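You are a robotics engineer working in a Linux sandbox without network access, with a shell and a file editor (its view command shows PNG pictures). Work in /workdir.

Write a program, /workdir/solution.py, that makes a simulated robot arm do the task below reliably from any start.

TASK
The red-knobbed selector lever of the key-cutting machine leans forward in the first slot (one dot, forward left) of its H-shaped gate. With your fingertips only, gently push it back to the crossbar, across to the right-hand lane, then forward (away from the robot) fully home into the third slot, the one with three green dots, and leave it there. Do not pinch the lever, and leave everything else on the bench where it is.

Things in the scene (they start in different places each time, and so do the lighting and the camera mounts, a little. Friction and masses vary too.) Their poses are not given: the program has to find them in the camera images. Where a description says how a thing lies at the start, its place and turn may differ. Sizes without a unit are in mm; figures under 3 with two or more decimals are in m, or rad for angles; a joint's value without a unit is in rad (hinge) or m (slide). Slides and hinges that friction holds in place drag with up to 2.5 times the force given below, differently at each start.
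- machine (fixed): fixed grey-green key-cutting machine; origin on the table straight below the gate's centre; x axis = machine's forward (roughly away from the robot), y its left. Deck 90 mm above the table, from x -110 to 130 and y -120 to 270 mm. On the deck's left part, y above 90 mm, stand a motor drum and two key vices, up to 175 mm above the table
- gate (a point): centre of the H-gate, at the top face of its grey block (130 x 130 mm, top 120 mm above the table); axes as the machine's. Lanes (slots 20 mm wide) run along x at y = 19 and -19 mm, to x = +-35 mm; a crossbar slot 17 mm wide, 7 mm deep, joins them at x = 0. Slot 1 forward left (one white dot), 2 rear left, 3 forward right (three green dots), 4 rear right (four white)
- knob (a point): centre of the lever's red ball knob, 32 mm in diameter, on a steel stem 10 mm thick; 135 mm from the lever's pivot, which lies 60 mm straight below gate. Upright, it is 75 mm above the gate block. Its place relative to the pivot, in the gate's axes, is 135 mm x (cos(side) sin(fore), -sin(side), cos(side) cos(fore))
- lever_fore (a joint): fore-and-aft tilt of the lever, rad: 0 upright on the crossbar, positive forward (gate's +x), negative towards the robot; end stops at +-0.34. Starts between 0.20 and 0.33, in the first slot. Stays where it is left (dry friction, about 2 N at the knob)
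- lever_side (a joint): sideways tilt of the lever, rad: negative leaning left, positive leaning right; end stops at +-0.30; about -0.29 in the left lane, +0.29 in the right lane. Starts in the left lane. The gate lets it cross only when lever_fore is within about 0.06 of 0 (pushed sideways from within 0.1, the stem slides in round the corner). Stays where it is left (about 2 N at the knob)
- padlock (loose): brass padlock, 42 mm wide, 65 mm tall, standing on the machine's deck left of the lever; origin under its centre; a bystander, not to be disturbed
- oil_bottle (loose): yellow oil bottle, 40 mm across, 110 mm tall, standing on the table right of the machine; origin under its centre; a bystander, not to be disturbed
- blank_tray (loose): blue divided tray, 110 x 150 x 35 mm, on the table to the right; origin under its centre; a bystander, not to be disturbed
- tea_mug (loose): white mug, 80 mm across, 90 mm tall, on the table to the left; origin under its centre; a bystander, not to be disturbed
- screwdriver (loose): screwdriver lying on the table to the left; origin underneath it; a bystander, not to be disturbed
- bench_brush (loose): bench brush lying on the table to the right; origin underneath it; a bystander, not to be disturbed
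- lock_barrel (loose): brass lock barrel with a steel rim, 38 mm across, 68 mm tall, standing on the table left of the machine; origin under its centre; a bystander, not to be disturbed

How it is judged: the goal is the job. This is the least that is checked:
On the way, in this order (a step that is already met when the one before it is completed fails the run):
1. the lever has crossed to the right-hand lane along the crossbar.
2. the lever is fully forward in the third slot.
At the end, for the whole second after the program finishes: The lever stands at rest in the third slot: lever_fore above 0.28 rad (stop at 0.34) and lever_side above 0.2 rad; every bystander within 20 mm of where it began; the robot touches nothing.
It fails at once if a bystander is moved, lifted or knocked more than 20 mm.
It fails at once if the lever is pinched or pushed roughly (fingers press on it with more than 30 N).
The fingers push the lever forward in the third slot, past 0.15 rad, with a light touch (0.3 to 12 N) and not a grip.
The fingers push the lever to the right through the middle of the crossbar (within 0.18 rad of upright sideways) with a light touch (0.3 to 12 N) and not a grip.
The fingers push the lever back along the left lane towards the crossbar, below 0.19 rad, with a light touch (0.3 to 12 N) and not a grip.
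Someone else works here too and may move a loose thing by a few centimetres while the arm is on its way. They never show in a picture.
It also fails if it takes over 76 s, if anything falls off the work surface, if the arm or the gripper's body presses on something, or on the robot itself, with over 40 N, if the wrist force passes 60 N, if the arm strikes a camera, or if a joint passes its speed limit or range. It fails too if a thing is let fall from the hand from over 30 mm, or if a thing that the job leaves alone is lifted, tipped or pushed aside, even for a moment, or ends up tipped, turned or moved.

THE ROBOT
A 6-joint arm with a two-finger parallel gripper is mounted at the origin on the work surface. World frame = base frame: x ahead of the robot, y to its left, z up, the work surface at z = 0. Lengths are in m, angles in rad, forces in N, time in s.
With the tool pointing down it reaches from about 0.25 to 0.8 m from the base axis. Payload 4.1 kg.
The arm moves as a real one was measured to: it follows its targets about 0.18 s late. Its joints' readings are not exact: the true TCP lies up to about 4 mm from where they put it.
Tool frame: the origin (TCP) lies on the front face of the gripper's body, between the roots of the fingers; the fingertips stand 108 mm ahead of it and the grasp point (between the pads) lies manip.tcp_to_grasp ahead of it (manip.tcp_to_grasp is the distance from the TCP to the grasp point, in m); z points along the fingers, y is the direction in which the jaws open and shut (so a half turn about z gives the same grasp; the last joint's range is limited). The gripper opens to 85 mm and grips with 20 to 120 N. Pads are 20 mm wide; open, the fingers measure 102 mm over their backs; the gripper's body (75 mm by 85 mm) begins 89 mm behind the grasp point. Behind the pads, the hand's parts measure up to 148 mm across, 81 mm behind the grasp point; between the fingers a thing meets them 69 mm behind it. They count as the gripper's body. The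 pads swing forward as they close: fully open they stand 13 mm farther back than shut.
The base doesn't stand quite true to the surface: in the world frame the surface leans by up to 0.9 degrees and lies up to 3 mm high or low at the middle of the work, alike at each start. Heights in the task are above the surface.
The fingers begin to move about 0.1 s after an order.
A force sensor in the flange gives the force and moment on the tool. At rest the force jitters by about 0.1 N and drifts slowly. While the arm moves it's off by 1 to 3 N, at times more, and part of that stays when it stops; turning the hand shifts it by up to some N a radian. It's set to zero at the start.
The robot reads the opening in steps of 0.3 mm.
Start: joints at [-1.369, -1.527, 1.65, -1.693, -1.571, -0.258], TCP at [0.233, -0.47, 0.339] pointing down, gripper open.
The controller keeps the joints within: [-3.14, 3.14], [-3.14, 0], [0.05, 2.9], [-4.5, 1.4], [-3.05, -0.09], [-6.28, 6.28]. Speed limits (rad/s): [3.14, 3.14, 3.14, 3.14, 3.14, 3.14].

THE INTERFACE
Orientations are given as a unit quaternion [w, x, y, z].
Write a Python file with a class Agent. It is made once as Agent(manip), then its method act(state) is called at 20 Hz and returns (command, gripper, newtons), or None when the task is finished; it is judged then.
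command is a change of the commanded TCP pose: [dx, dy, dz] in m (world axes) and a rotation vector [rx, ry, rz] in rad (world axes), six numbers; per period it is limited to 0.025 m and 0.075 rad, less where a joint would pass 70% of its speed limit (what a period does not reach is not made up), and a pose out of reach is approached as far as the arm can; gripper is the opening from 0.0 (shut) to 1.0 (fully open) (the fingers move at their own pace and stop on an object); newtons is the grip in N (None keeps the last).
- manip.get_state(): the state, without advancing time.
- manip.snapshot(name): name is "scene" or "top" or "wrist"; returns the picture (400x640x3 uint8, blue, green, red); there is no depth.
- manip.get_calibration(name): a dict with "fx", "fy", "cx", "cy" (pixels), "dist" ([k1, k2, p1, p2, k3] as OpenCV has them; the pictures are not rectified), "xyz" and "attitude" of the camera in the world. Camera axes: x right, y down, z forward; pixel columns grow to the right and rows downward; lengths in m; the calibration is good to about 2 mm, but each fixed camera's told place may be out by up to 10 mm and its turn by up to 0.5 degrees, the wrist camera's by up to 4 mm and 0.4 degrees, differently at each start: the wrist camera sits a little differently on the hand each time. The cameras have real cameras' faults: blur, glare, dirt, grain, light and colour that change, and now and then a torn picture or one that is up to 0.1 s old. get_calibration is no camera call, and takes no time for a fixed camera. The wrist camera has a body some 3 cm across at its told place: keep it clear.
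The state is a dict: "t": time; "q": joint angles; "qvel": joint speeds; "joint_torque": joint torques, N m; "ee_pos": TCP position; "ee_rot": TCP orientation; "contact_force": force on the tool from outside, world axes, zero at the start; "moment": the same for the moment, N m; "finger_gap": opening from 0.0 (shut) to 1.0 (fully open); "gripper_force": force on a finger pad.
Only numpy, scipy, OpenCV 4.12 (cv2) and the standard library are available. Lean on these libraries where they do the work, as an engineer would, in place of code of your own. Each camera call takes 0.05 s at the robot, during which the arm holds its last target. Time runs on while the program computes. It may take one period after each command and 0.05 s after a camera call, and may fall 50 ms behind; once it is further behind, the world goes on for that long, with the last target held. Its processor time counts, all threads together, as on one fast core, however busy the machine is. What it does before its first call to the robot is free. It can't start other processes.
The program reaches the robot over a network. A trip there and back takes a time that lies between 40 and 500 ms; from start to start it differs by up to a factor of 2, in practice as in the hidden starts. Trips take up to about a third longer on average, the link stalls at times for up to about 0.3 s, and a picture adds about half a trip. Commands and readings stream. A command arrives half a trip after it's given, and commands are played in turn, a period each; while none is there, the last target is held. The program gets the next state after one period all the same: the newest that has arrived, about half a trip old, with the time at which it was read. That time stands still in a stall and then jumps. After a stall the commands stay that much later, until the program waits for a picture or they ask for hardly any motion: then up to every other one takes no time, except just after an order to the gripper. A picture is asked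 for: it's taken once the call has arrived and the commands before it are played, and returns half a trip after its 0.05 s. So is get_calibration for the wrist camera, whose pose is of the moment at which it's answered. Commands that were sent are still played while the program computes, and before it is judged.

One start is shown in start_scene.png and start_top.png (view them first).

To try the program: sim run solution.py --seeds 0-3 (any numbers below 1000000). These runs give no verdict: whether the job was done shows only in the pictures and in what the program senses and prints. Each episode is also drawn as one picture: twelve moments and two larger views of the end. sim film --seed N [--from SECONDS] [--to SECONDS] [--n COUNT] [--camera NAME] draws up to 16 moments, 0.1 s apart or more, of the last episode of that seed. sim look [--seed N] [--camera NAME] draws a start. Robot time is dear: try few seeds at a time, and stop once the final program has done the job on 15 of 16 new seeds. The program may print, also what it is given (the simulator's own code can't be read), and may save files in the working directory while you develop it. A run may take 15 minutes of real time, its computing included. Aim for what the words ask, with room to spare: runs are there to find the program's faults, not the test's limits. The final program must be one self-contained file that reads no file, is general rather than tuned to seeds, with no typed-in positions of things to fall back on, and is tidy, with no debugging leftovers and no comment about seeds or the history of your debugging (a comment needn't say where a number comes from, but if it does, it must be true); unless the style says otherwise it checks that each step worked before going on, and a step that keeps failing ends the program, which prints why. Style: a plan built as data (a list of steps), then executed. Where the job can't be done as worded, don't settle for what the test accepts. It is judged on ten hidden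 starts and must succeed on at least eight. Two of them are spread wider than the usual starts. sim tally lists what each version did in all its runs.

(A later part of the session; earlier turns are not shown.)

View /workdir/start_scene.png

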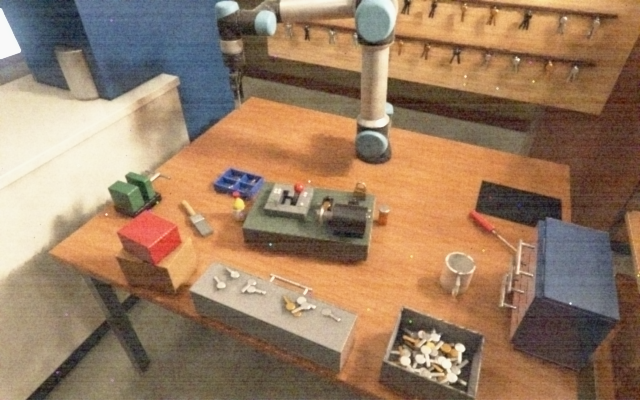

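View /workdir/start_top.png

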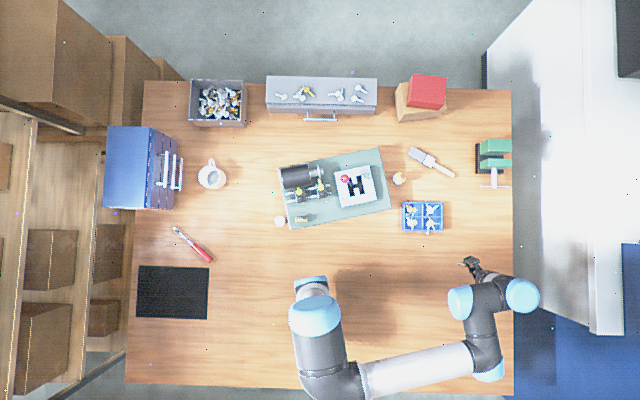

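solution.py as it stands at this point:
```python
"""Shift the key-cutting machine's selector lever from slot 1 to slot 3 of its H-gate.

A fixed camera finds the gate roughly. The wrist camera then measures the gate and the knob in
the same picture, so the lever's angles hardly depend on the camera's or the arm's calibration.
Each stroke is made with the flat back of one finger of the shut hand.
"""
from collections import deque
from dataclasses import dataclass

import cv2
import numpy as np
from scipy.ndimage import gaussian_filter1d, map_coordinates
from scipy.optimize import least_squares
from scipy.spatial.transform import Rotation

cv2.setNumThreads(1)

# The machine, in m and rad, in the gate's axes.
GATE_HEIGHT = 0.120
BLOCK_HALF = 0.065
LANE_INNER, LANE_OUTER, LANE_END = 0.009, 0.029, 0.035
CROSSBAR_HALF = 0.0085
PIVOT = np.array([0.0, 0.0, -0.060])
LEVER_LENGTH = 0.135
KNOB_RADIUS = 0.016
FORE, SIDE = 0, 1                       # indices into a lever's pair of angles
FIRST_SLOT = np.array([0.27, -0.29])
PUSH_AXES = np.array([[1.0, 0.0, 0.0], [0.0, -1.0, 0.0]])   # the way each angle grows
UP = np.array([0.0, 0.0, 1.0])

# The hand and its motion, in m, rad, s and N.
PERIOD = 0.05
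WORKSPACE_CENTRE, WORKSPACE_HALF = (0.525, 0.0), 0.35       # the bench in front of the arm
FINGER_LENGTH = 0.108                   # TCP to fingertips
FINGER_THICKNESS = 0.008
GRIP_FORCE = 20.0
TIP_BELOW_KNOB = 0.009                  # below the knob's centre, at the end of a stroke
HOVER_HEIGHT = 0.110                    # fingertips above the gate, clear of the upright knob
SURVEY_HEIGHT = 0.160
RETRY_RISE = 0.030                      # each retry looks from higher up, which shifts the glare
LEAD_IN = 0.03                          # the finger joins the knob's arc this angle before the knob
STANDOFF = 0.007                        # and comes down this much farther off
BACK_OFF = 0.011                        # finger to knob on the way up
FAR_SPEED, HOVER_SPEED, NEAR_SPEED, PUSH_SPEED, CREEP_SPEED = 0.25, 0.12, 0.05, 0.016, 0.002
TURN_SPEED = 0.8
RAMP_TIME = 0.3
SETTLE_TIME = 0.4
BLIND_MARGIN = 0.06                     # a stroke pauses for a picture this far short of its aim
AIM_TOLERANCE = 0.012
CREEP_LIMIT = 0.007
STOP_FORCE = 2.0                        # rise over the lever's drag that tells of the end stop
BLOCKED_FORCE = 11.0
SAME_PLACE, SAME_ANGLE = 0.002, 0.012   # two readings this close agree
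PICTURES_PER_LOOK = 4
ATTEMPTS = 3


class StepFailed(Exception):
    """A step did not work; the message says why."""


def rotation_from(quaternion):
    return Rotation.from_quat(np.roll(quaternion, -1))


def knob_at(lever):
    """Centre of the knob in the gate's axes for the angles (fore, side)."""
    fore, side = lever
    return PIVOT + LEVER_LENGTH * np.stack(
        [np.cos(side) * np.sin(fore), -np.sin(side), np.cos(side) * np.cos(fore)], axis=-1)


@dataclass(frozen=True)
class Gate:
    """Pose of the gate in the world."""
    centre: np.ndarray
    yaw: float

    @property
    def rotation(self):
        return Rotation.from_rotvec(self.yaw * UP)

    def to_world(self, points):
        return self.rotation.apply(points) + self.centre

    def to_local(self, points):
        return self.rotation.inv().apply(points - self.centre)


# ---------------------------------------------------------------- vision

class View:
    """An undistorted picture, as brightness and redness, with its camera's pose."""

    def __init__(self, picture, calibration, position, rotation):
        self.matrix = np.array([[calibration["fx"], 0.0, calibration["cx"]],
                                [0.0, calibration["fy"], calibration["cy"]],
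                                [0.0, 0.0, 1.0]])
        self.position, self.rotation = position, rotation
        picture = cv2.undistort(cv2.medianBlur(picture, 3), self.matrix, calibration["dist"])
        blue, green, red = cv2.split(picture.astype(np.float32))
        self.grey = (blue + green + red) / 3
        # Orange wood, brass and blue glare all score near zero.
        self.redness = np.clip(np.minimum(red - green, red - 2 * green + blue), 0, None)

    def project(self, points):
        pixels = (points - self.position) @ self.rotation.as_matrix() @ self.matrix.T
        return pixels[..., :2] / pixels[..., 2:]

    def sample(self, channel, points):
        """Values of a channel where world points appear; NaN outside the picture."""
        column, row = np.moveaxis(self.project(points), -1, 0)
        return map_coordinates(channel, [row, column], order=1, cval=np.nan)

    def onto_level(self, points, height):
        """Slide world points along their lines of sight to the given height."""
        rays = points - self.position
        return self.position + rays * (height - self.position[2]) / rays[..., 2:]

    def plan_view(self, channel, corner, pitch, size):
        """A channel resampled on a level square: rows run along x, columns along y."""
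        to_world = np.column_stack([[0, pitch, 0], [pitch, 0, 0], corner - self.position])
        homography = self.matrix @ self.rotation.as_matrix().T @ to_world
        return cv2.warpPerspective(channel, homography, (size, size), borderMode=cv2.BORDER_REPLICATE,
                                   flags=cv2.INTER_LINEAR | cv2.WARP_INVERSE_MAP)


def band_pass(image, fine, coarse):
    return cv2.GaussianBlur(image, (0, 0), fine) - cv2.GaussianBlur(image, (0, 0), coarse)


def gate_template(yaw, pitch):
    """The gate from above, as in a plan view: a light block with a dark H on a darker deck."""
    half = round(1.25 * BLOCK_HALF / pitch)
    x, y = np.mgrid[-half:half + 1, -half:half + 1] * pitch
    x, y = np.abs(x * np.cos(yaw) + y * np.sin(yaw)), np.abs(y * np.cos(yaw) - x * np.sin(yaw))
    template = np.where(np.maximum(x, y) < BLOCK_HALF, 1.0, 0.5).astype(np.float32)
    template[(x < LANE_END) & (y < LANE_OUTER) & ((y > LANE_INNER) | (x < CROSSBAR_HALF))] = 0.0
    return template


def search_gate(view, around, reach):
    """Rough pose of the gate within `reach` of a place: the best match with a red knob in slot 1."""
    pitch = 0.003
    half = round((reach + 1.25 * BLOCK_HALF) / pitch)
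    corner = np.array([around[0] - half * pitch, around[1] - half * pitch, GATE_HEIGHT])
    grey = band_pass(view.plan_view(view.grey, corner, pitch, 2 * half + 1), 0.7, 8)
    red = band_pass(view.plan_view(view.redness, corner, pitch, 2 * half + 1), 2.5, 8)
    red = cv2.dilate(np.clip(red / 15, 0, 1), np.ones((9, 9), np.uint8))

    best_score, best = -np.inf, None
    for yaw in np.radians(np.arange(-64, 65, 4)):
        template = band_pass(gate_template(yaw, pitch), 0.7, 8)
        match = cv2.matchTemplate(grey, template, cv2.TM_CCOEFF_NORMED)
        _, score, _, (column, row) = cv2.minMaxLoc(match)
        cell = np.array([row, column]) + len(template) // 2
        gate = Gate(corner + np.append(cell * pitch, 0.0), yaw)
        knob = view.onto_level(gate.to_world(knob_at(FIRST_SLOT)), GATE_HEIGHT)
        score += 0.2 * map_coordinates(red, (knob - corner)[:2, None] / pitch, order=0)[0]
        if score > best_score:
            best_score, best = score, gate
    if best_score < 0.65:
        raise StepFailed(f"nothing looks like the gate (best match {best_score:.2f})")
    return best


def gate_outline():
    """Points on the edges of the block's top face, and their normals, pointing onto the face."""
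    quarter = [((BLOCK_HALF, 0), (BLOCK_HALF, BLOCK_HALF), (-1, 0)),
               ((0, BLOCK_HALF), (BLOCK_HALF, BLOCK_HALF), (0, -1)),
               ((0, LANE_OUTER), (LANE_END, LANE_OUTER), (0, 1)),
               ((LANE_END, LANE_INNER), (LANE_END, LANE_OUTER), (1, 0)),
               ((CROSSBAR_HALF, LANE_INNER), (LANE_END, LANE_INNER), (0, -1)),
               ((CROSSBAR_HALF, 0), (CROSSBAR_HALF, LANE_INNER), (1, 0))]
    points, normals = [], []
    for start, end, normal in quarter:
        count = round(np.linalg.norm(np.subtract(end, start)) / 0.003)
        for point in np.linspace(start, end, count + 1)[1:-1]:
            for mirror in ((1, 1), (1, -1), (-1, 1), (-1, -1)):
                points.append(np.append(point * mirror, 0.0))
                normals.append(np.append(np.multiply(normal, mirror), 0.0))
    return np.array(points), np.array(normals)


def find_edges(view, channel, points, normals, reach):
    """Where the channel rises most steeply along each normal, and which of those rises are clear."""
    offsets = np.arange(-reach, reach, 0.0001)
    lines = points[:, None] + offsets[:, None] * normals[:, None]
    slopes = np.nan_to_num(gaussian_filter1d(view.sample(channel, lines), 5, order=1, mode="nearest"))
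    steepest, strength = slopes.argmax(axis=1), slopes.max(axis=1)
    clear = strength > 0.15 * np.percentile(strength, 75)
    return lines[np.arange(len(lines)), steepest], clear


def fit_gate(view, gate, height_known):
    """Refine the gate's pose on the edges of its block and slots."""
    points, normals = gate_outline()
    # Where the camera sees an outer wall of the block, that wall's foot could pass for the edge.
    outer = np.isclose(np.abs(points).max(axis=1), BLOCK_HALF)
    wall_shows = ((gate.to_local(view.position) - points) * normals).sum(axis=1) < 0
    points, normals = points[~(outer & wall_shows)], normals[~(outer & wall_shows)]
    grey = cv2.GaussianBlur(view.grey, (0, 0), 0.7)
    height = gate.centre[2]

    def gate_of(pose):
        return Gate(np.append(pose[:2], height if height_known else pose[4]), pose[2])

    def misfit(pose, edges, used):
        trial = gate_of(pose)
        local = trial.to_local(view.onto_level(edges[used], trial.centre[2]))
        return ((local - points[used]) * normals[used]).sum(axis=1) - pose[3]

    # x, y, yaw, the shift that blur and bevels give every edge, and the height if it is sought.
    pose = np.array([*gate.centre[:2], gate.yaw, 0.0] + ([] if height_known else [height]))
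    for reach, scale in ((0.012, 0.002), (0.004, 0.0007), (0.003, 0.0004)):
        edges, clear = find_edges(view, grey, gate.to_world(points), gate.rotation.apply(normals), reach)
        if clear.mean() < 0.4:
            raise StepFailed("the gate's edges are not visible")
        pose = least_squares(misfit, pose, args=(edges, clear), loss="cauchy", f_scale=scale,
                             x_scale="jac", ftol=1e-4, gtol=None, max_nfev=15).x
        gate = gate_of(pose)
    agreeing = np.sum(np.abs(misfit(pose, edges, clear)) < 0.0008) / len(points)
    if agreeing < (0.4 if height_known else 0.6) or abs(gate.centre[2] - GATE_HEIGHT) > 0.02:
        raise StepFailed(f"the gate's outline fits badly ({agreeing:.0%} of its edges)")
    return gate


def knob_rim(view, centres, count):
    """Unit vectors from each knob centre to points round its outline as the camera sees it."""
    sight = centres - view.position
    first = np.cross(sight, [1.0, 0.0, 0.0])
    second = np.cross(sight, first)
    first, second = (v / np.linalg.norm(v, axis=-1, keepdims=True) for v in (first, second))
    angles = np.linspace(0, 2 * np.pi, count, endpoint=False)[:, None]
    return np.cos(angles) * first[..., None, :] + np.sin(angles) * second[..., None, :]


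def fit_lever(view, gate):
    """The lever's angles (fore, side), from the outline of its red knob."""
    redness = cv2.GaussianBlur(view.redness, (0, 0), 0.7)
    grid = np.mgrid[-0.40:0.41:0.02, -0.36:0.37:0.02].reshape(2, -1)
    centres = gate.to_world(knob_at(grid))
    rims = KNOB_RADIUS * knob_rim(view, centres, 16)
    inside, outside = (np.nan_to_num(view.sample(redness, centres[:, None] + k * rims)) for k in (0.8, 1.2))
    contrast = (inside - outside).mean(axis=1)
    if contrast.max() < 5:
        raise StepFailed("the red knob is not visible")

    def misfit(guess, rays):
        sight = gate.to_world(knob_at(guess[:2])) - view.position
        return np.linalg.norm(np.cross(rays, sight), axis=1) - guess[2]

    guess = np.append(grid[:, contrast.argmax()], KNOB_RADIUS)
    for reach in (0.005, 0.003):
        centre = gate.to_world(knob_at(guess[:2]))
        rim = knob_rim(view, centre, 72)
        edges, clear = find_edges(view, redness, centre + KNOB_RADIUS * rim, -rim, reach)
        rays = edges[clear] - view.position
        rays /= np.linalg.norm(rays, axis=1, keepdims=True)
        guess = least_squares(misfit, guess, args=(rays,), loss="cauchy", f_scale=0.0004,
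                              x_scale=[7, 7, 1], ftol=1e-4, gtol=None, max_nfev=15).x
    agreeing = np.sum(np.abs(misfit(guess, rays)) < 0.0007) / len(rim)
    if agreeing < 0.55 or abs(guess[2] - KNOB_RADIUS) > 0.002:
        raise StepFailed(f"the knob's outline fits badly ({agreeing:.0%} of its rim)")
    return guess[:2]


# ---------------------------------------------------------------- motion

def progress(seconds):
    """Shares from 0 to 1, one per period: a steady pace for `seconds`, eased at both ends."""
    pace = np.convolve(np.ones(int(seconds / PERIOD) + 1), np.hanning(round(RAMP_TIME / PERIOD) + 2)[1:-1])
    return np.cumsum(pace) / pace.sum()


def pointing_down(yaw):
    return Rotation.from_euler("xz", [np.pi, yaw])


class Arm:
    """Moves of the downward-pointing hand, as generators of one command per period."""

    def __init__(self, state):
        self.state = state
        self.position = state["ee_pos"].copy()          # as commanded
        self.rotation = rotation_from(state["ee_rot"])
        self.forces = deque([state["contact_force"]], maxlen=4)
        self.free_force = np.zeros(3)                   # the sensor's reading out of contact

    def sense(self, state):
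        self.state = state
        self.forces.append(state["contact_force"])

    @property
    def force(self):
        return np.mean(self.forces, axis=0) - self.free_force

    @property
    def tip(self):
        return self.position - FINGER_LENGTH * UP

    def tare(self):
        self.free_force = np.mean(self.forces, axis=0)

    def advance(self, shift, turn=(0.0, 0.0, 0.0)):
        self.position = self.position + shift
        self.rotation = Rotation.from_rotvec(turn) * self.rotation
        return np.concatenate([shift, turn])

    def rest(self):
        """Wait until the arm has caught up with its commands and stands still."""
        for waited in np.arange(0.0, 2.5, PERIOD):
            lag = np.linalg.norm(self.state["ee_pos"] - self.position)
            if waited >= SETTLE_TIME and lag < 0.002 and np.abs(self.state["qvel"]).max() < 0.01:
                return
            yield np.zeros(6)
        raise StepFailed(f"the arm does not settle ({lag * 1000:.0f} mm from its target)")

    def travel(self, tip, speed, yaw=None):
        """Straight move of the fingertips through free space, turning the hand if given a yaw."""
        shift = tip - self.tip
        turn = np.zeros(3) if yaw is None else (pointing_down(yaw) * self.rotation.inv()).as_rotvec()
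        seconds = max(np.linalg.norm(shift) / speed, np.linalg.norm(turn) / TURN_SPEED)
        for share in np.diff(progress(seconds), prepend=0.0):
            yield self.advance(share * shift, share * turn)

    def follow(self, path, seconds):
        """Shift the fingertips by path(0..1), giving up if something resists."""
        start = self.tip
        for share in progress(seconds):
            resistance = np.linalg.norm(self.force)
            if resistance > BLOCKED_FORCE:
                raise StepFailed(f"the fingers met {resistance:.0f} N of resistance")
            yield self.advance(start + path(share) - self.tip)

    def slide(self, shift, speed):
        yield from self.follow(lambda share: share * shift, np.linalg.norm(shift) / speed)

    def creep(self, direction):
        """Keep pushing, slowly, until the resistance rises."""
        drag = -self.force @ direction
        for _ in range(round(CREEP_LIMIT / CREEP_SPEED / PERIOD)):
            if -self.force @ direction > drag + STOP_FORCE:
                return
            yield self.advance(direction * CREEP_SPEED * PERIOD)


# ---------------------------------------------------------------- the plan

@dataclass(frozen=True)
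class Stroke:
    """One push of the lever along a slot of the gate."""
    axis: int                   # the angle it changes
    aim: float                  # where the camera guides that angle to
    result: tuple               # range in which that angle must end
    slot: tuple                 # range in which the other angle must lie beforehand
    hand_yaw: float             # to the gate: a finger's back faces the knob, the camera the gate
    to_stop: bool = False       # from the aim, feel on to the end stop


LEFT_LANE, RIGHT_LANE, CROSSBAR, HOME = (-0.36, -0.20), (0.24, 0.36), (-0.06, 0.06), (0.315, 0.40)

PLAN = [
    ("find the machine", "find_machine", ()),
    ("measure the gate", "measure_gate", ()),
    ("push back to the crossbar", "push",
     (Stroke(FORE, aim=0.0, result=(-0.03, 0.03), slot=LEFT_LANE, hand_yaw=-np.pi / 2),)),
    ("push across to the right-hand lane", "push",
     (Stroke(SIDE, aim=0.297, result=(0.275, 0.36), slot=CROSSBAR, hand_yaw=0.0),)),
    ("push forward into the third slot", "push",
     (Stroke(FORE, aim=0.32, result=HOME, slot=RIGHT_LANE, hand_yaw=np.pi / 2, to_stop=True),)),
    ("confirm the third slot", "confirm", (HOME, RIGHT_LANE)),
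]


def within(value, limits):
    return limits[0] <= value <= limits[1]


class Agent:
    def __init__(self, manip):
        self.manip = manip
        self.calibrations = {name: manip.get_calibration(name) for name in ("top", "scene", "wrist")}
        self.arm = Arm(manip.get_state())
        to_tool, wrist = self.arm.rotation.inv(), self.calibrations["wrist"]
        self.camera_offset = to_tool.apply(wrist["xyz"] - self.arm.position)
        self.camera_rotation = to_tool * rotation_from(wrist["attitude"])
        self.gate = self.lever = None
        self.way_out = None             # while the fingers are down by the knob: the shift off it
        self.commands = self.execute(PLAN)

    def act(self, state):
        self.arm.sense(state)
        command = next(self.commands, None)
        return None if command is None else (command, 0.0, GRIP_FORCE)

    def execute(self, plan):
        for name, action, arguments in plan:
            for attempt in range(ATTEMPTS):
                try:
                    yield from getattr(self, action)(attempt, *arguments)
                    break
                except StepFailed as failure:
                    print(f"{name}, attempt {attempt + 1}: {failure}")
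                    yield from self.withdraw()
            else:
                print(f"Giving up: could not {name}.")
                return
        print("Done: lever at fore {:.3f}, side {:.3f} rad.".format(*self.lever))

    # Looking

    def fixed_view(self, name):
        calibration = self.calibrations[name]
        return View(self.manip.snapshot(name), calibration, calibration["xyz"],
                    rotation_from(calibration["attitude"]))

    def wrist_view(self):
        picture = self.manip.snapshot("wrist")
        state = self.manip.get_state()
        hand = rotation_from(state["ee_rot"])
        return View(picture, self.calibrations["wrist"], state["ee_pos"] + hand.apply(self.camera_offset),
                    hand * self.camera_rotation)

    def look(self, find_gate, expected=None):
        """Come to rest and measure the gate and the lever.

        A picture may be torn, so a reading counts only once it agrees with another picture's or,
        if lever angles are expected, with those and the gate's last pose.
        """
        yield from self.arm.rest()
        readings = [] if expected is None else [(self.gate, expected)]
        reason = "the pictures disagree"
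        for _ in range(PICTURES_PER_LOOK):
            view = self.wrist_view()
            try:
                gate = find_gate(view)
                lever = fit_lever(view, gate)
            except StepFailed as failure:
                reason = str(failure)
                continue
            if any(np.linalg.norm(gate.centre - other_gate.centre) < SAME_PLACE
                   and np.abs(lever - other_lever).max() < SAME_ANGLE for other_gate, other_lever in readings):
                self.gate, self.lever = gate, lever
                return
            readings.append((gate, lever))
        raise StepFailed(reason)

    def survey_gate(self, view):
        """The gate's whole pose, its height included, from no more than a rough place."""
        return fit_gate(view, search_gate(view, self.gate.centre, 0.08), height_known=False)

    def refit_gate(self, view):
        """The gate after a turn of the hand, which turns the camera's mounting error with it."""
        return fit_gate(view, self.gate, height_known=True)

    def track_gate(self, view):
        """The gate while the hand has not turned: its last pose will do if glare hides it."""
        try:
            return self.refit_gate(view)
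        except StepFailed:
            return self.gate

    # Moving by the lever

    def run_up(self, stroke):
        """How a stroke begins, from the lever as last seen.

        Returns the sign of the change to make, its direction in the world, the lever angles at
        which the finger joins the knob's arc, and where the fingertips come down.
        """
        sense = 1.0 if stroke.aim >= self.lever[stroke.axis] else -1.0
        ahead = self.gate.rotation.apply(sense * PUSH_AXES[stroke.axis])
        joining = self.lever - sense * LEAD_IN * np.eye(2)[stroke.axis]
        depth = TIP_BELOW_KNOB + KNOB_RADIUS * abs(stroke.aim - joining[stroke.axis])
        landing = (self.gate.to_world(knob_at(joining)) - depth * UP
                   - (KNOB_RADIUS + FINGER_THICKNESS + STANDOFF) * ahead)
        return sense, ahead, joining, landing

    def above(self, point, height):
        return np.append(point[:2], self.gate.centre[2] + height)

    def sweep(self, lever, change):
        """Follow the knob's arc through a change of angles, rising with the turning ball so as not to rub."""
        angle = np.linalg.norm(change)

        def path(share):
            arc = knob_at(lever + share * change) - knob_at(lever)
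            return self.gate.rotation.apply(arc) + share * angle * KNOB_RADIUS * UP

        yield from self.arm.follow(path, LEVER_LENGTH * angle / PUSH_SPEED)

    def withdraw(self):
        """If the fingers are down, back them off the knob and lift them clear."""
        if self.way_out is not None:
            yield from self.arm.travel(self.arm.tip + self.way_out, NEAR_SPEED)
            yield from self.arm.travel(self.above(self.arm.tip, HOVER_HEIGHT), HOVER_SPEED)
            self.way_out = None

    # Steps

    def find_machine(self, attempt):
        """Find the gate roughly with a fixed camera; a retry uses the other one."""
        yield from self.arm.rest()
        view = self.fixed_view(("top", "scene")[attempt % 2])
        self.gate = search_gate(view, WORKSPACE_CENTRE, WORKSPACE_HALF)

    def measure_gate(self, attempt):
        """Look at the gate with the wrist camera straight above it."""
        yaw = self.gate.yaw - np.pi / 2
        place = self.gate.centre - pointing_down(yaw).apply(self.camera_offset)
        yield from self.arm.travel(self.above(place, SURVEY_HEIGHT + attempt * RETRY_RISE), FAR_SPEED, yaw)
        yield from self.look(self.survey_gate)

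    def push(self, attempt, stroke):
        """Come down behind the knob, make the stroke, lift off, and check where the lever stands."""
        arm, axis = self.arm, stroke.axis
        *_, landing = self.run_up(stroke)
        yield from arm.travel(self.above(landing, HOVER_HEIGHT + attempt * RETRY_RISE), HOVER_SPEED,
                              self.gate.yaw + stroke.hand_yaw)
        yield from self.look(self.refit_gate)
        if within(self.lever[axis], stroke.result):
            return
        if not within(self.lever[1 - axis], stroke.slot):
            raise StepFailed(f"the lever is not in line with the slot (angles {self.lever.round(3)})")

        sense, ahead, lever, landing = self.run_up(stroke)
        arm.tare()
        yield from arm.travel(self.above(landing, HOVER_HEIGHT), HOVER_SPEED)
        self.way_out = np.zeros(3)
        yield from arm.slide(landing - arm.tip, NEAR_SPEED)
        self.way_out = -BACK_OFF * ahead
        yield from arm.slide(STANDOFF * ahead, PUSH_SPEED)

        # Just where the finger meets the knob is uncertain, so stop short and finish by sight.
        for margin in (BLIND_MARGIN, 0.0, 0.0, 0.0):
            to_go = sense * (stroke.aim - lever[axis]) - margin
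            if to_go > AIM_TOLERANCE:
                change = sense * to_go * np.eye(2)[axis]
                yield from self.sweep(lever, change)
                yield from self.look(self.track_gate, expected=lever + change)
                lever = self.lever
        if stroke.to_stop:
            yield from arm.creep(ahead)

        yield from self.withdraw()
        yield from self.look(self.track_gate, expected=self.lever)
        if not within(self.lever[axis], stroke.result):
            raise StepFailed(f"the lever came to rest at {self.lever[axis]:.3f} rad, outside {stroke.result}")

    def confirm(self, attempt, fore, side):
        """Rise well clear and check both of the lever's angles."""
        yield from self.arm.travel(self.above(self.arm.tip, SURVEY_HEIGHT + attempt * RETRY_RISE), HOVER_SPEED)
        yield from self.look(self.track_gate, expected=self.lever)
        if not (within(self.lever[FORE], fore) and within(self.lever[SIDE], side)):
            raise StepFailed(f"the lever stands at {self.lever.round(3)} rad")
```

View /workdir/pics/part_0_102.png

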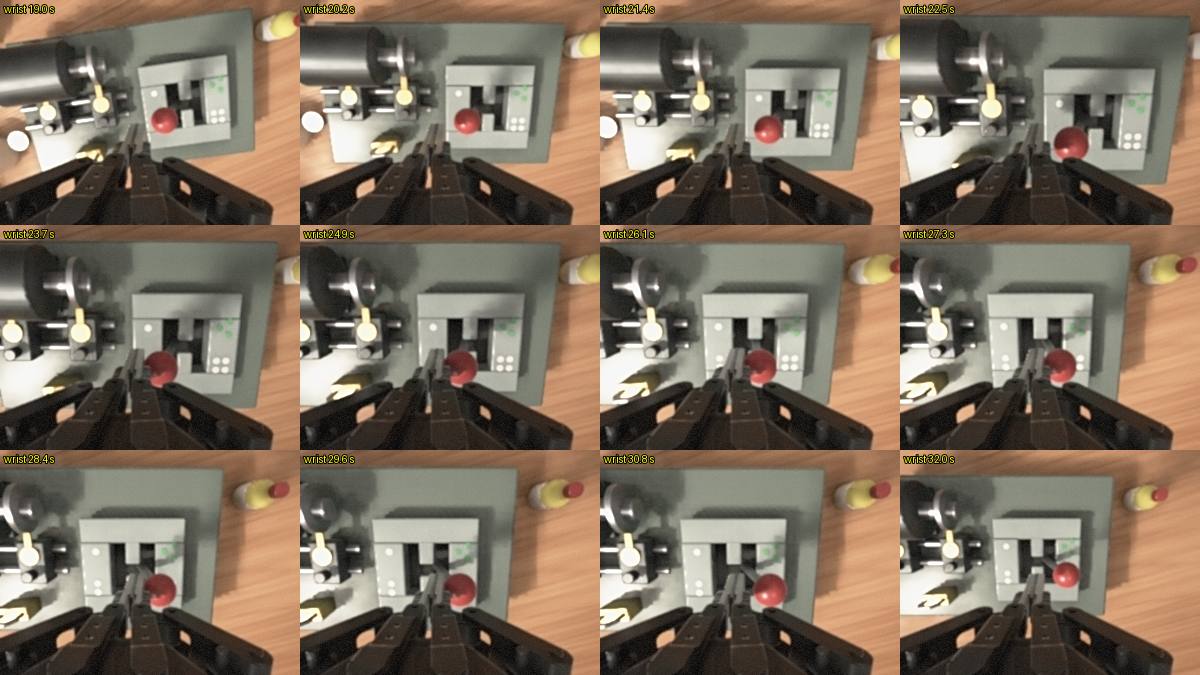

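```bash
cd /workdir; python3 - <<'E'
s=open('solution.py').read()
a=s.index('    def creep('); b=s.index('# ---------------------------------------------------------------- the plan')
s=s[:a]+'''    def creep(self, path, seconds, direction):
        """Push on along path(0..1) until the resistance against the direction rises."""
        start, drag = self.tip, -self.force @ direction
        for share in progress(seconds):
            if -self.force @ direction > drag + STOP_FORCE:
                return
            yield self.advance(start + path(share) - self.tip)


'''+s[b:]
a=s.index('    def sweep('); b=s.index('    def withdraw')
s=s[:a]+'''    def arc(self, lever, change):
        """The fingertips' path for a change of the lever's angles: it rises with the turning ball."""
        def path(share):
            shift = knob_at(lever + share * change) - knob_at(lever)
            return self.gate.rotation.apply(shift) + share * np.linalg.norm(change) * KNOB_RADIUS * UP
        return path

'''+s[b:]
s=s.replace('''        for margin in (BLIND_MARGIN, 0.0, 0.0, 0.0):
''','''        onward = sense * np.eye(2)[axis]
        for margin in (BLIND_MARGIN, 0.0, 0.0, 0.0):
''')
s=s.replace('''                change = sense * to_go * np.eye(2)[axis]
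                yield from self.sweep(lever, change)
                yield from self.look(self.track_gate, expected=lever + change)
''','''                yield from arm.follow(self.arc(lever, to_go * onward), LEVER_LENGTH * to_go / PUSH_SPEED)
                yield from self.look(self.track_gate, expected=lever + to_go * onward)
''')
s=s.replace("arm.creep(ahead)","arm.creep(self.arc(lever, CREEP_ANGLE * onward), CREEP_TIME, ahead)")
s=s.replace("CREEP_LIMIT = 0.007\n","CREEP_ANGLE, CREEP_TIME = 0.055, 4.5    # the most that feeling for the end stop may take\n")
s=s.replace("PUSH_SPEED, CREEP_SPEED = 0.25, 0.12, 0.05, 0.016, 0.002","PUSH_SPEED = 0.25, 0.12, 0.05, 0.016")
open('solution.py','w').write(s)
E
cat > marg.py <<'E'
import pickle,glob
src=open('solution.py').read().replace("    if agreeing < 0.55","    OUT.append((agreeing,guess[2]*1e3))\n    if agreeing < 0.55").replace("    if agreeing < (0.4","    OUT.append((agreeing,))\n    if agreeing < (0.4")
OUT=[]; exec(src)
tiles=[]
for f in sorted(glob.glob('data/r_*')):
    D=pickle.load(open(f,'rb')); row=[]
    for i,p,q,gc,gy,k in D['views']:
        v=View(D['pics'][i][1],D['cal']['wrist'],p,Rotation.from_quat(q)); g=fit_gate(v,Gate(gc,gy),**k); l=fit_lever(v,g)
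        row.append('%.2f/%.2f/%.1f'%(OUT[-2][0],*OUT[-1]))
        if p[2]<0.38: tiles.append(D['pics'][i][1][190:330,220:400])
    print(' '.join(row))
cv2.imwrite('v.png',cv2.resize(np.vstack([np.hstack(tiles[i:i+6]) for i in range(0,24,6)]),None,fx=1.5,fy=1.5))
E
python3 marg.py
```

View /workdir/v.png

```text
0.93/1.00/15.5 0.90/1.00/15.6 0.87/0.83/15.7 0.84/0.85/15.8 0.87/1.00/15.6 0.88/1.00/15.6 0.71/0.82/15.7 0.74/0.78/15.7 0.81/1.00/15.7 0.81/1.00/15.6 0.82/0.82/15.7 0.89/0.81/15.8 0.86/1.00/15.6 0.92/1.00/15.7
0.95/0.97/15.6 0.89/1.00/15.8 0.86/0.81/15.8 0.86/0.81/15.8 0.91/1.00/15.8 0.91/0.96/15.4 0.80/0.83/15.8 0.79/0.83/15.8 0.82/1.00/15.7 0.92/1.00/15.7 0.86/0.88/15.9 0.86/0.88/15.9 0.89/1.00/15.8 0.91/1.00/15.8
0.87/0.96/15.6 0.88/1.00/15.8 0.86/0.82/15.9 0.86/0.79/15.9 0.91/0.99/15.9 0.91/1.00/15.8 0.74/0.88/15.9 0.71/0.86/15.9 0.79/0.99/15.8 0.86/1.00/15.8 0.87/0.93/15.8 0.88/0.94/15.9 0.88/1.00/15.8 0.91/1.00/15.7
0.94/0.79/15.0 0.94/0.78/15.0 0.89/0.85/15.0 0.91/0.93/15.0 0.90/0.90/15.1 0.91/0.90/15.2 0.91/0.92/15.1 0.71/0.97/14.9 0.71/0.97/14.9 0.77/0.83/15.3 0.75/0.83/15.3 0.83/0.94/15.1 0.93/0.97/15.2 0.93/0.96/15.2 0.89/0.92/15.4 0.89/0.92/15.3 0.86/0.92/15.1 0.86/0.93/15.1 0.92/0.86/15.3
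```

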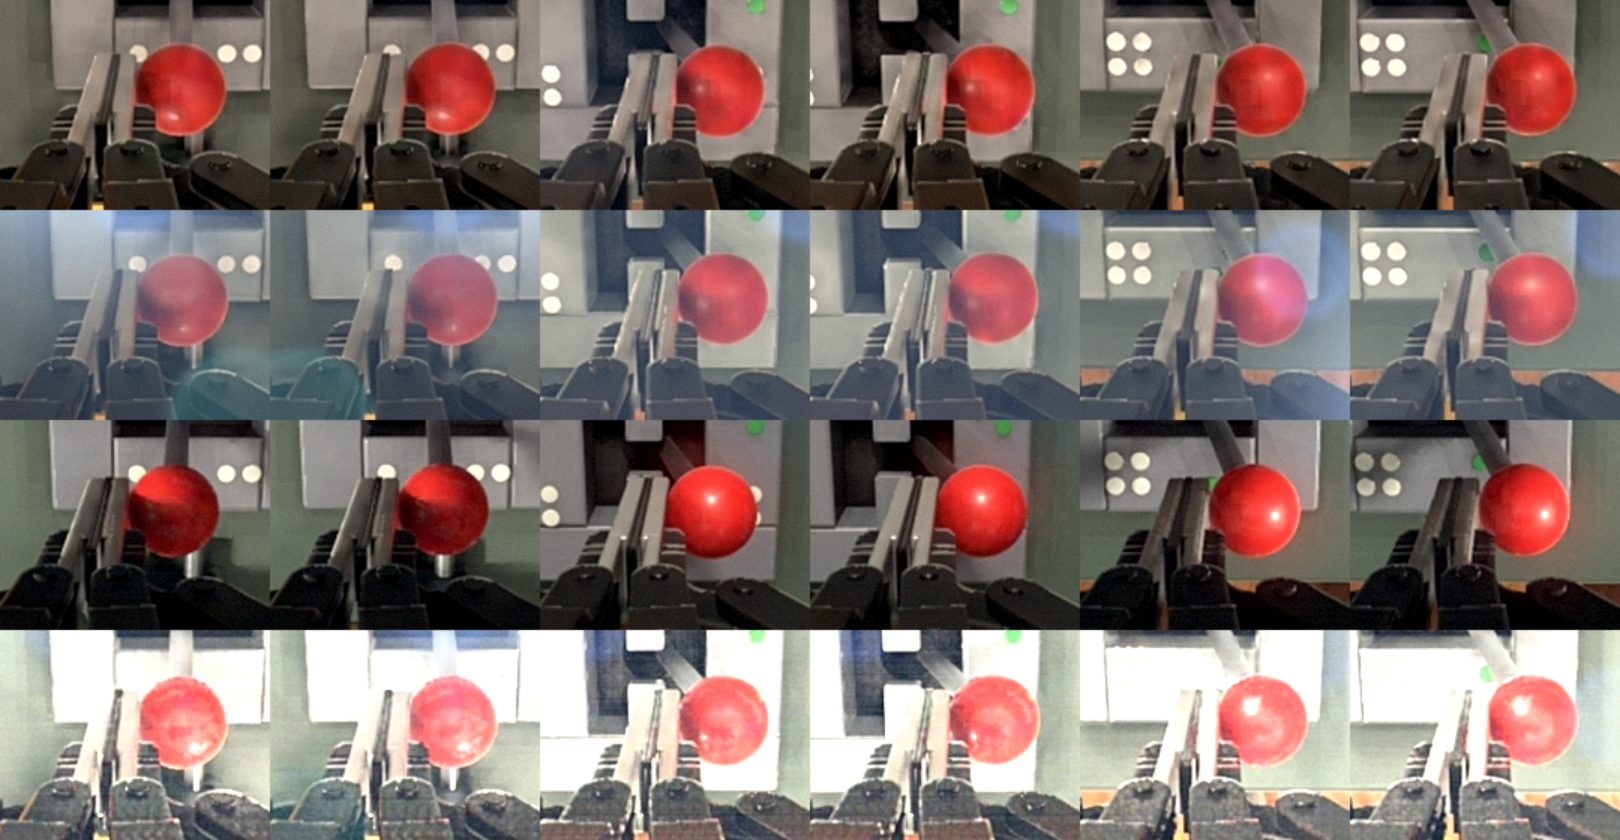

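```bash
cd /workdir; sed -i 's/abs(guess\[2\] - KNOB_RADIUS) > 0.002/abs(guess[2] - KNOB_RADIUS) > 0.003/' solution.py; sim run solution.py --seeds 200-205 | grep -v drawn
```

```text
seed 200: ran (52.98 s, 0.13 s of it while the program computed)
  peaks (forces smoothed over 0.04 s; joint_speed as a share of its limit): {'wrist_N': 5.6, 'joint_speed': 0.26}
  printed:
    Done: lever at fore 0.335, side 0.301 rad.
seed 201: ran (47.68 s, 0.18 s of it while the program computed)
  peaks (forces smoothed over 0.04 s; joint_speed as a share of its limit): {'wrist_N': 6.41, 'joint_speed': 0.26}
  printed:
    Done: lever at fore 0.333, side 0.301 rad.
seed 202: ran (48.44 s, 0.12 s of it while the program computed)
  peaks (forces smoothed over 0.04 s; joint_speed as a share of its limit): {'wrist_N': 6.29, 'joint_speed': 0.31}
  printed:
    Done: lever at fore 0.338, side 0.302 rad.
seed 203: ran (50.81 s, 0.18 s of it while the program computed)
  peaks (forces smoothed over 0.04 s; joint_speed as a share of its limit): {'wrist_N': 6.9, 'joint_speed': 0.3}
  printed:
    Done: lever at fore 0.339, side 0.301 rad.
seed 204: ran (49.98 s, 0.14 s of it while the program computed)
  peaks (forces smoothed over 0.04 s; joint_speed as a share of its limit): {'wrist_N': 6.8, 'joint_speed': 0.26}
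  printed:
    Done: lever at fore 0.335, side 0.295 rad.
seed 205: ran (49.86 s, 0.13 s of it while the program computed)
  peaks (forces smoothed over 0.04 s; joint_speed as a share of its limit): {'wrist_N': 6.16, 'joint_speed': 0.27}
  printed:
    Done: lever at fore 0.335, side 0.301 rad.
6 run
```

```bash
cd /workdir; sim run solution.py --seeds 206-210 | grep -v drawn;  sim run solution.py --seeds 211-215 | grep -v drawn; sim tally
python3 - <<'E'
import cv2,glob,numpy as np
T=[];U=[]
for s in range(200,216):
    im=cv2.imread(glob.glob('pics/film_*_%d.png'%s)[0])
    T.append(cv2.resize(im[675:1025,100:500],(300,262)))
    U.append(cv2.resize(np.vstack([im[60:225,0:300],im[510:675,900:1200]]),None,fx=1.5,fy=1.5))
cv2.imwrite('v.png',np.vstack([np.hstack(T[i:i+4]) for i in range(0,16,4)]))
cv2.imwrite('v2.png',np.vstack([np.hstack(U[i:i+4]) for i in range(0,16,4)]))
E
```

View /workdir/v.png

View /workdir/v2.png

```text
seed 206: ran (49.54 s, 0.12 s of it while the program computed)
  peaks (forces smoothed over 0.04 s; joint_speed as a share of its limit): {'wrist_N': 6.51, 'joint_speed': 0.26}
  printed:
    Done: lever at fore 0.336, side 0.298 rad.
seed 207: ran (49.88 s, 0.14 s of it while the program computed)
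  peaks (forces smoothed over 0.04 s; joint_speed as a share of its limit): {'wrist_N': 6.81, 'joint_speed': 0.28}
  printed:
    Done: lever at fore 0.342, side 0.300 rad.
seed 208: ran (49.86 s, 0.14 s of it while the program computed)
  peaks (forces smoothed over 0.04 s; joint_speed as a share of its limit): {'wrist_N': 4.97, 'joint_speed': 0.26}
  printed:
    Done: lever at fore 0.337, side 0.305 rad.
seed 209: ran (49.71 s, 0.12 s of it while the program computed)
  peaks (forces smoothed over 0.04 s; joint_speed as a share of its limit): {'wrist_N': 6.87, 'joint_speed': 0.28}
  printed:
    Done: lever at fore 0.337, side 0.301 rad.
seed 210: ran (49.03 s, 0.12 s of it while the program computed)
  peaks (forces smoothed over 0.04 s; joint_speed as a share of its limit): {'wrist_N': 6.94, 'joint_speed': 0.26}
  printed:
    Done: lever at fore 0.339, side 0.302 rad.
5 run
seed 211: ran (51.63 s, 0.12 s of it while the program computed)
  peaks (forces smoothed over 0.04 s; joint_speed as a share of its limit): {'wrist_N': 6.03, 'joint_speed': 0.26}
  printed:
    Done: lever at fore 0.335, side 0.301 rad.
seed 212: ran (52.18 s, 0.17 s of it while the program computed)
  peaks (forces smoothed over 0.04 s; joint_speed as a share of its limit): {'wrist_N': 7.11, 'joint_speed': 0.3}
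  printed:
    Done: lever at fore 0.334, side 0.295 rad.
seed 213: ran (47.98 s, 0.14 s of it while the program computed)
  peaks (forces smoothed over 0.04 s; joint_speed as a share of its limit): {'wrist_N': 4.95, 'joint_speed': 0.27}
  printed:
    Done: lever at fore 0.334, side 0.303 rad.
seed 214: ran (49.43 s, 0.14 s of it while the program computed)
  peaks (forces smoothed over 0.04 s; joint_speed as a share of its limit): {'wrist_N': 6.14, 'joint_speed': 0.26}
  printed:
    Done: lever at fore 0.332, side 0.301 rad.
seed 215: ran (49.53 s, 0.13 s of it while the program computed)
  peaks (forces smoothed over 0.04 s; joint_speed as a share of its limit): {'wrist_N': 7.45, 'joint_speed': 0.26}
  printed:
    Done: lever at fore 0.336, side 0.295 rad.
5 run
version 1, probe0.py: 1 runs, on seeds 0; peak wrist force 0 N, highest fall 0 mm, largest shift of a thing to be left alone 0 mm
version 2, probe1.py: 4 runs, on seeds 0-3; peak wrist force 1 N, highest fall 0 mm, largest shift of a thing to be left alone 0 mm
version 3, dev.py: 2 runs, on seeds 0-1; peak wrist force 10 N, highest fall 0 mm, largest shift of a thing to be left alone 0 mm
version 4, dev.py: 3 runs, on seeds 1-3; peak wrist force 7 N, highest fall 0 mm, largest shift of a thing to be left alone 0 mm
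version 5, dev.py: 1 runs, on seeds 0; peak wrist force 8 N, highest fall 0 mm, largest shift of a thing to be left alone 0 mm
version 6, solution.py: 4 runs, on seeds 100-103; peak wrist force 9 N, highest fall 0 mm, largest shift of a thing to be left alone 0 mm
version 7, solution.py as it stands: 16 runs, on seeds 200-215; peak wrist force 8 N, highest fall 0 mm, largest shift of a thing to be left alone 0 mm
```

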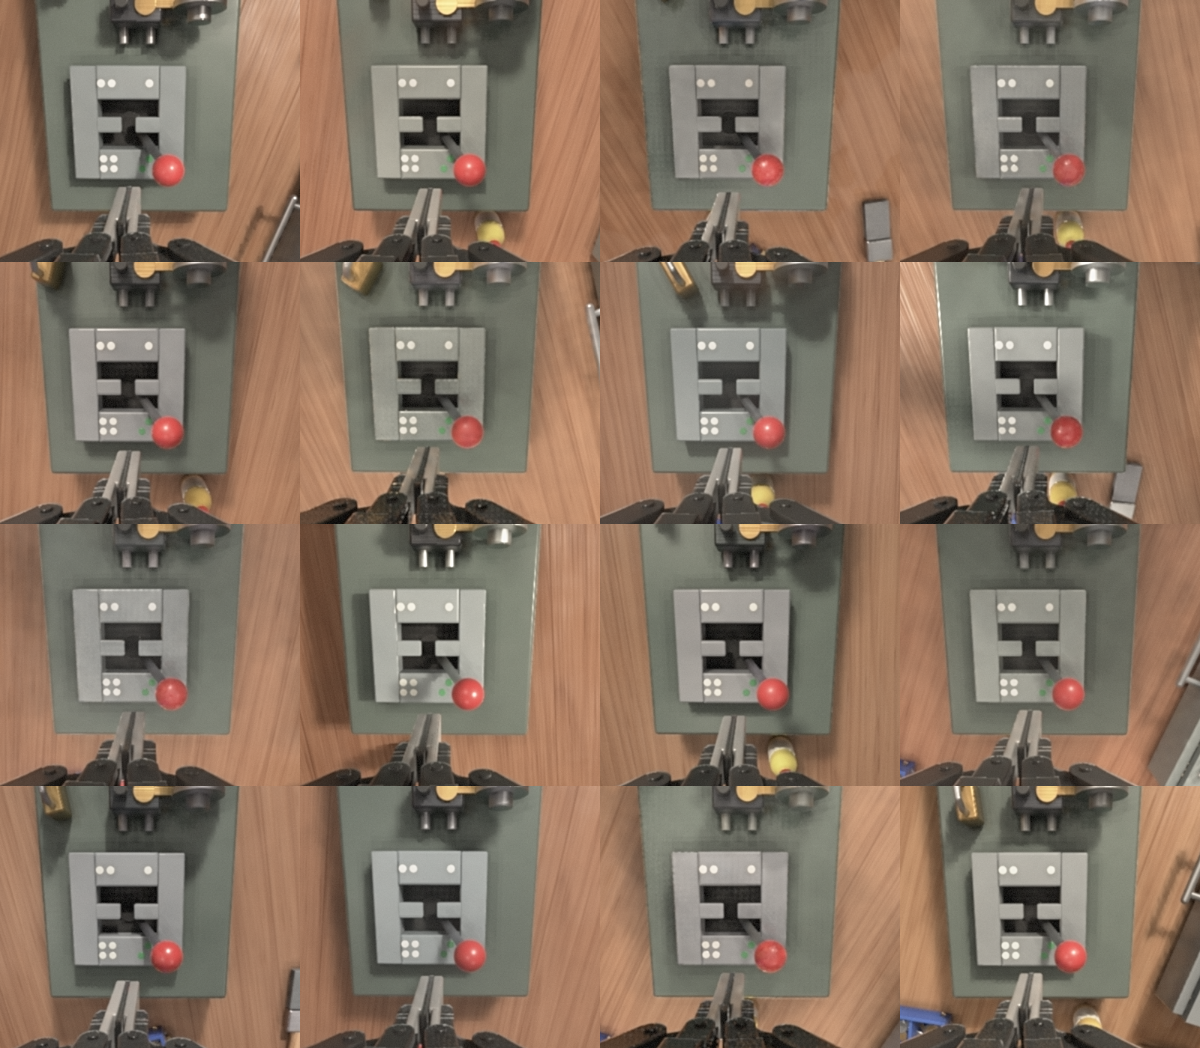

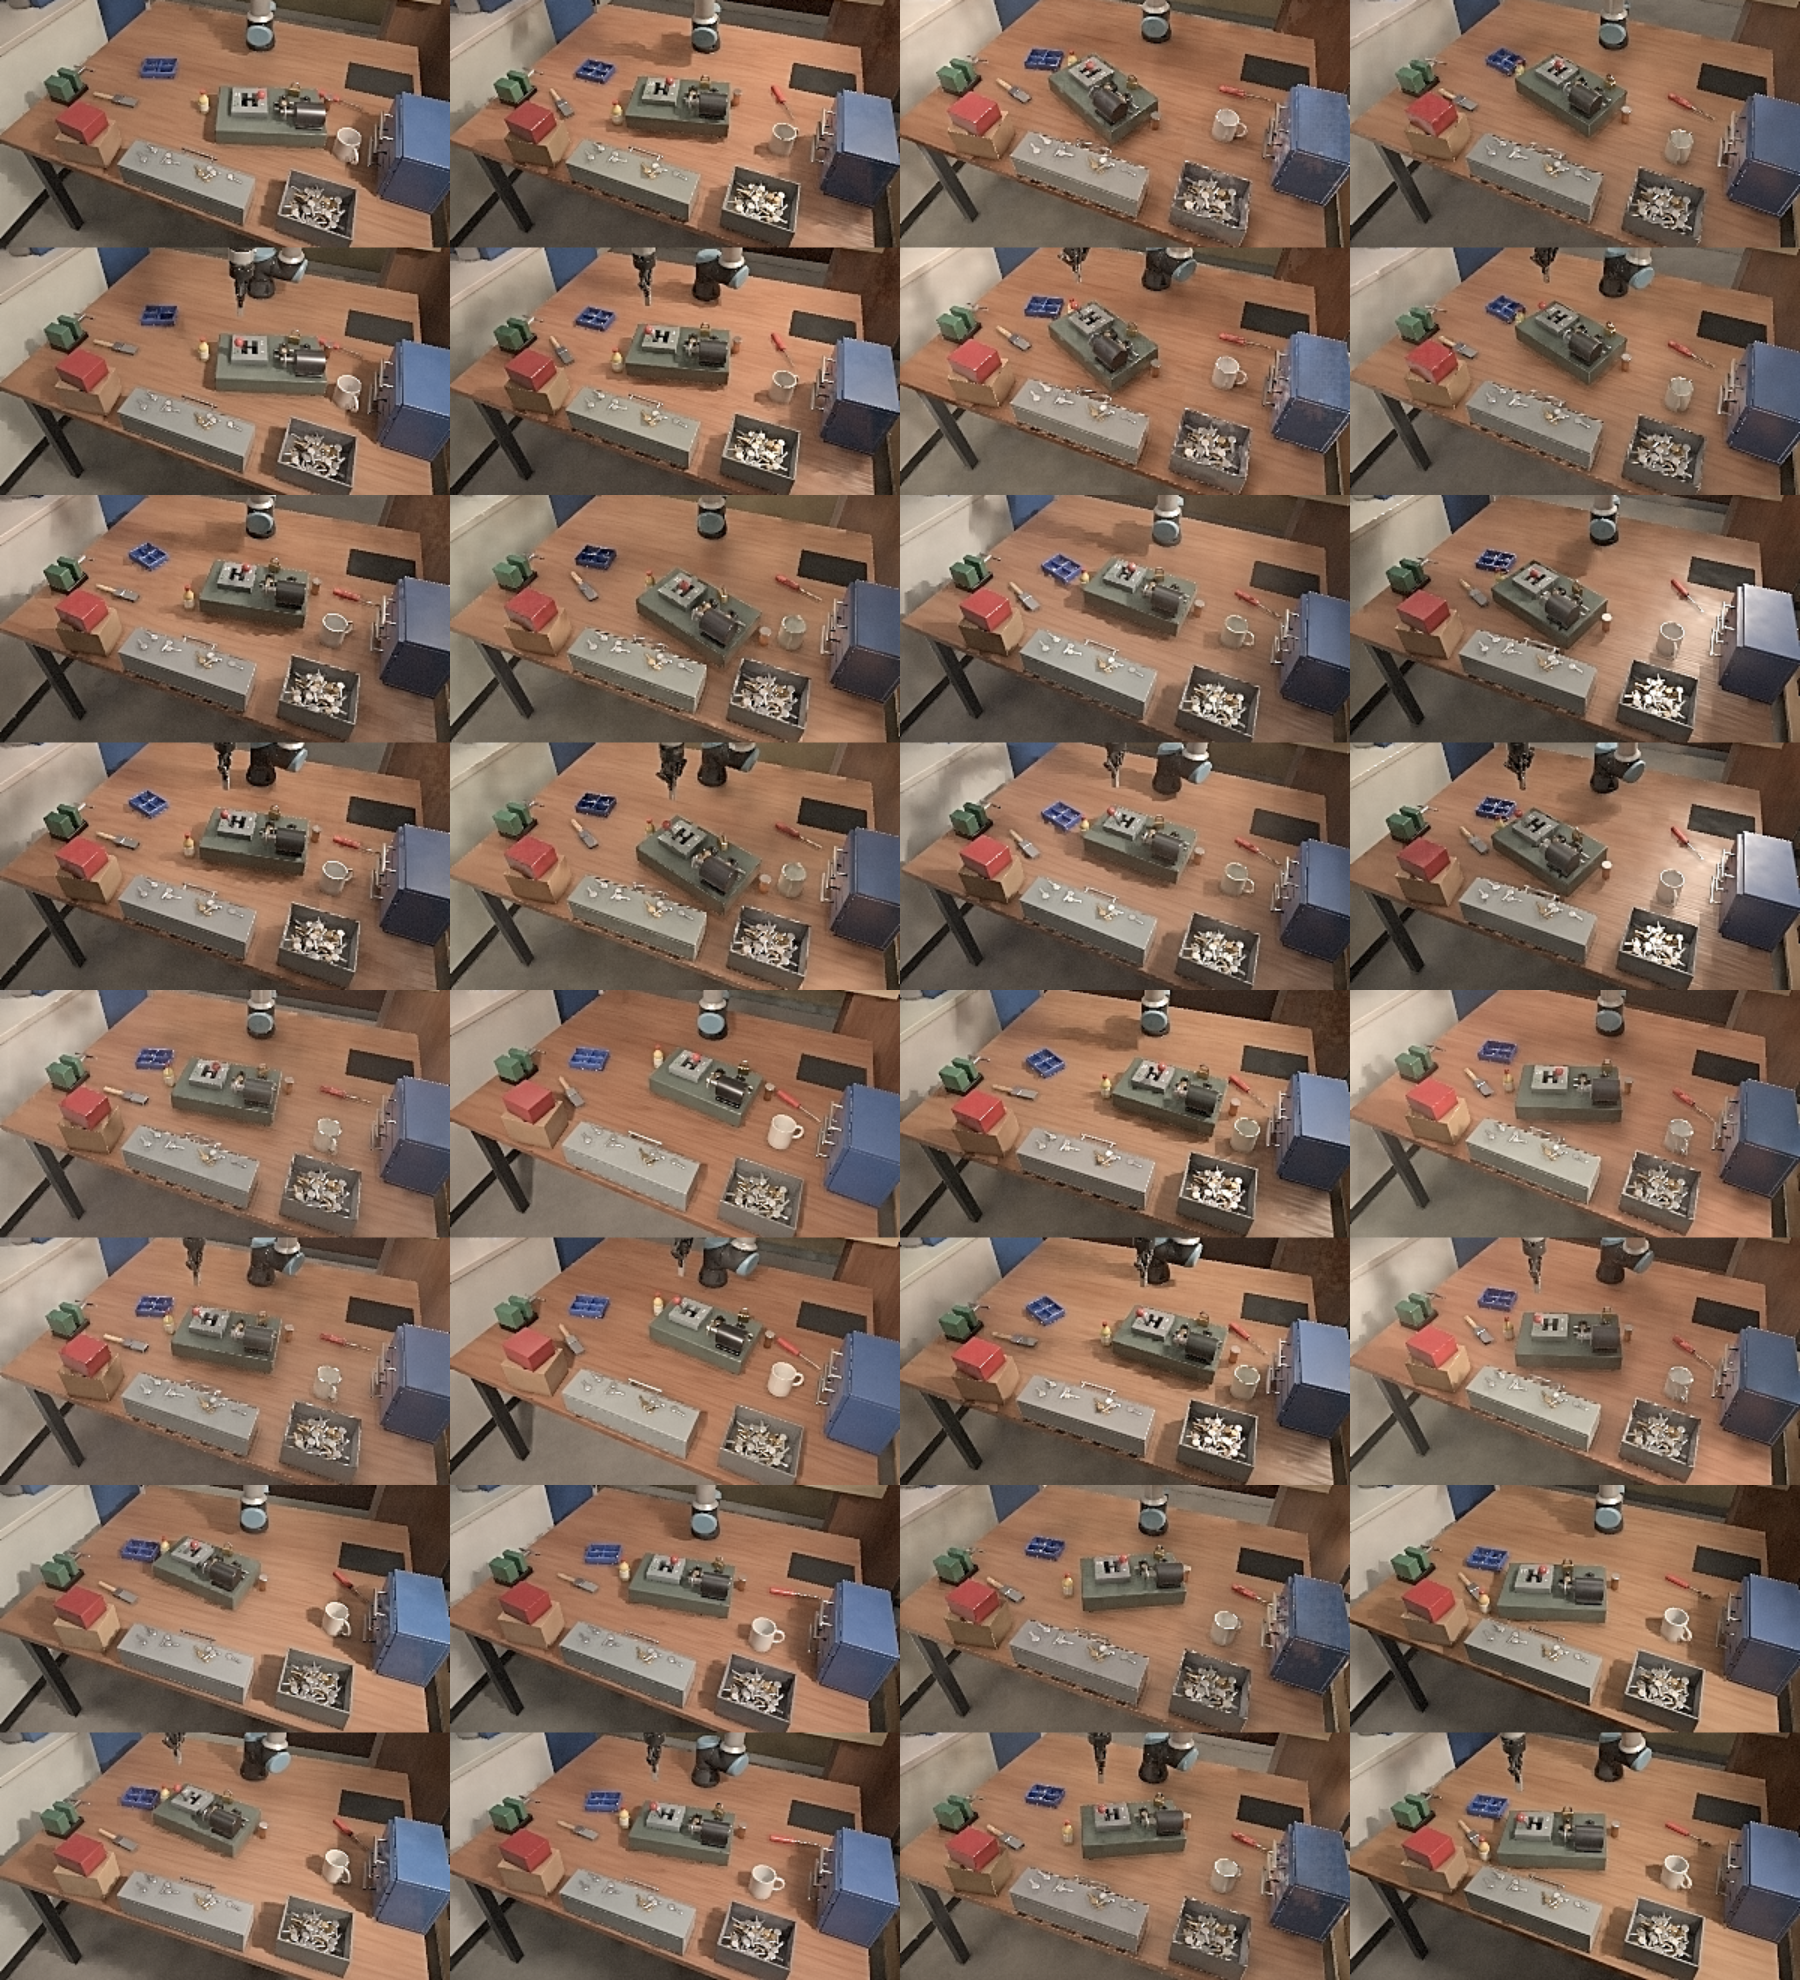

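```bash
cd /workdir; rm -rf data old __pycache__ probe0.py probe1.py show.py rect.py tv.py vis.py plot.py stress.py marg.py dev.py devtail.py v.png v2.png; ls; grep -n "print(\|open(\|seed" solution.py; sim tally | tail -1
```

```text
pics
solution.py
start_scene.png
start_top.png
404:                    print(f"{name}, attempt {attempt + 1}: {failure}")
407:                print(f"Giving up: could not {name}.")
409:        print("Done: lever at fore {:.3f}, side {:.3f} rad.".format(*self.lever))
version 7, solution.py as it stands: 16 runs, on seeds 200-215; peak wrist force 8 N, highest fall 0 mm, largest shift of a thing to be left alone 0 mm
```

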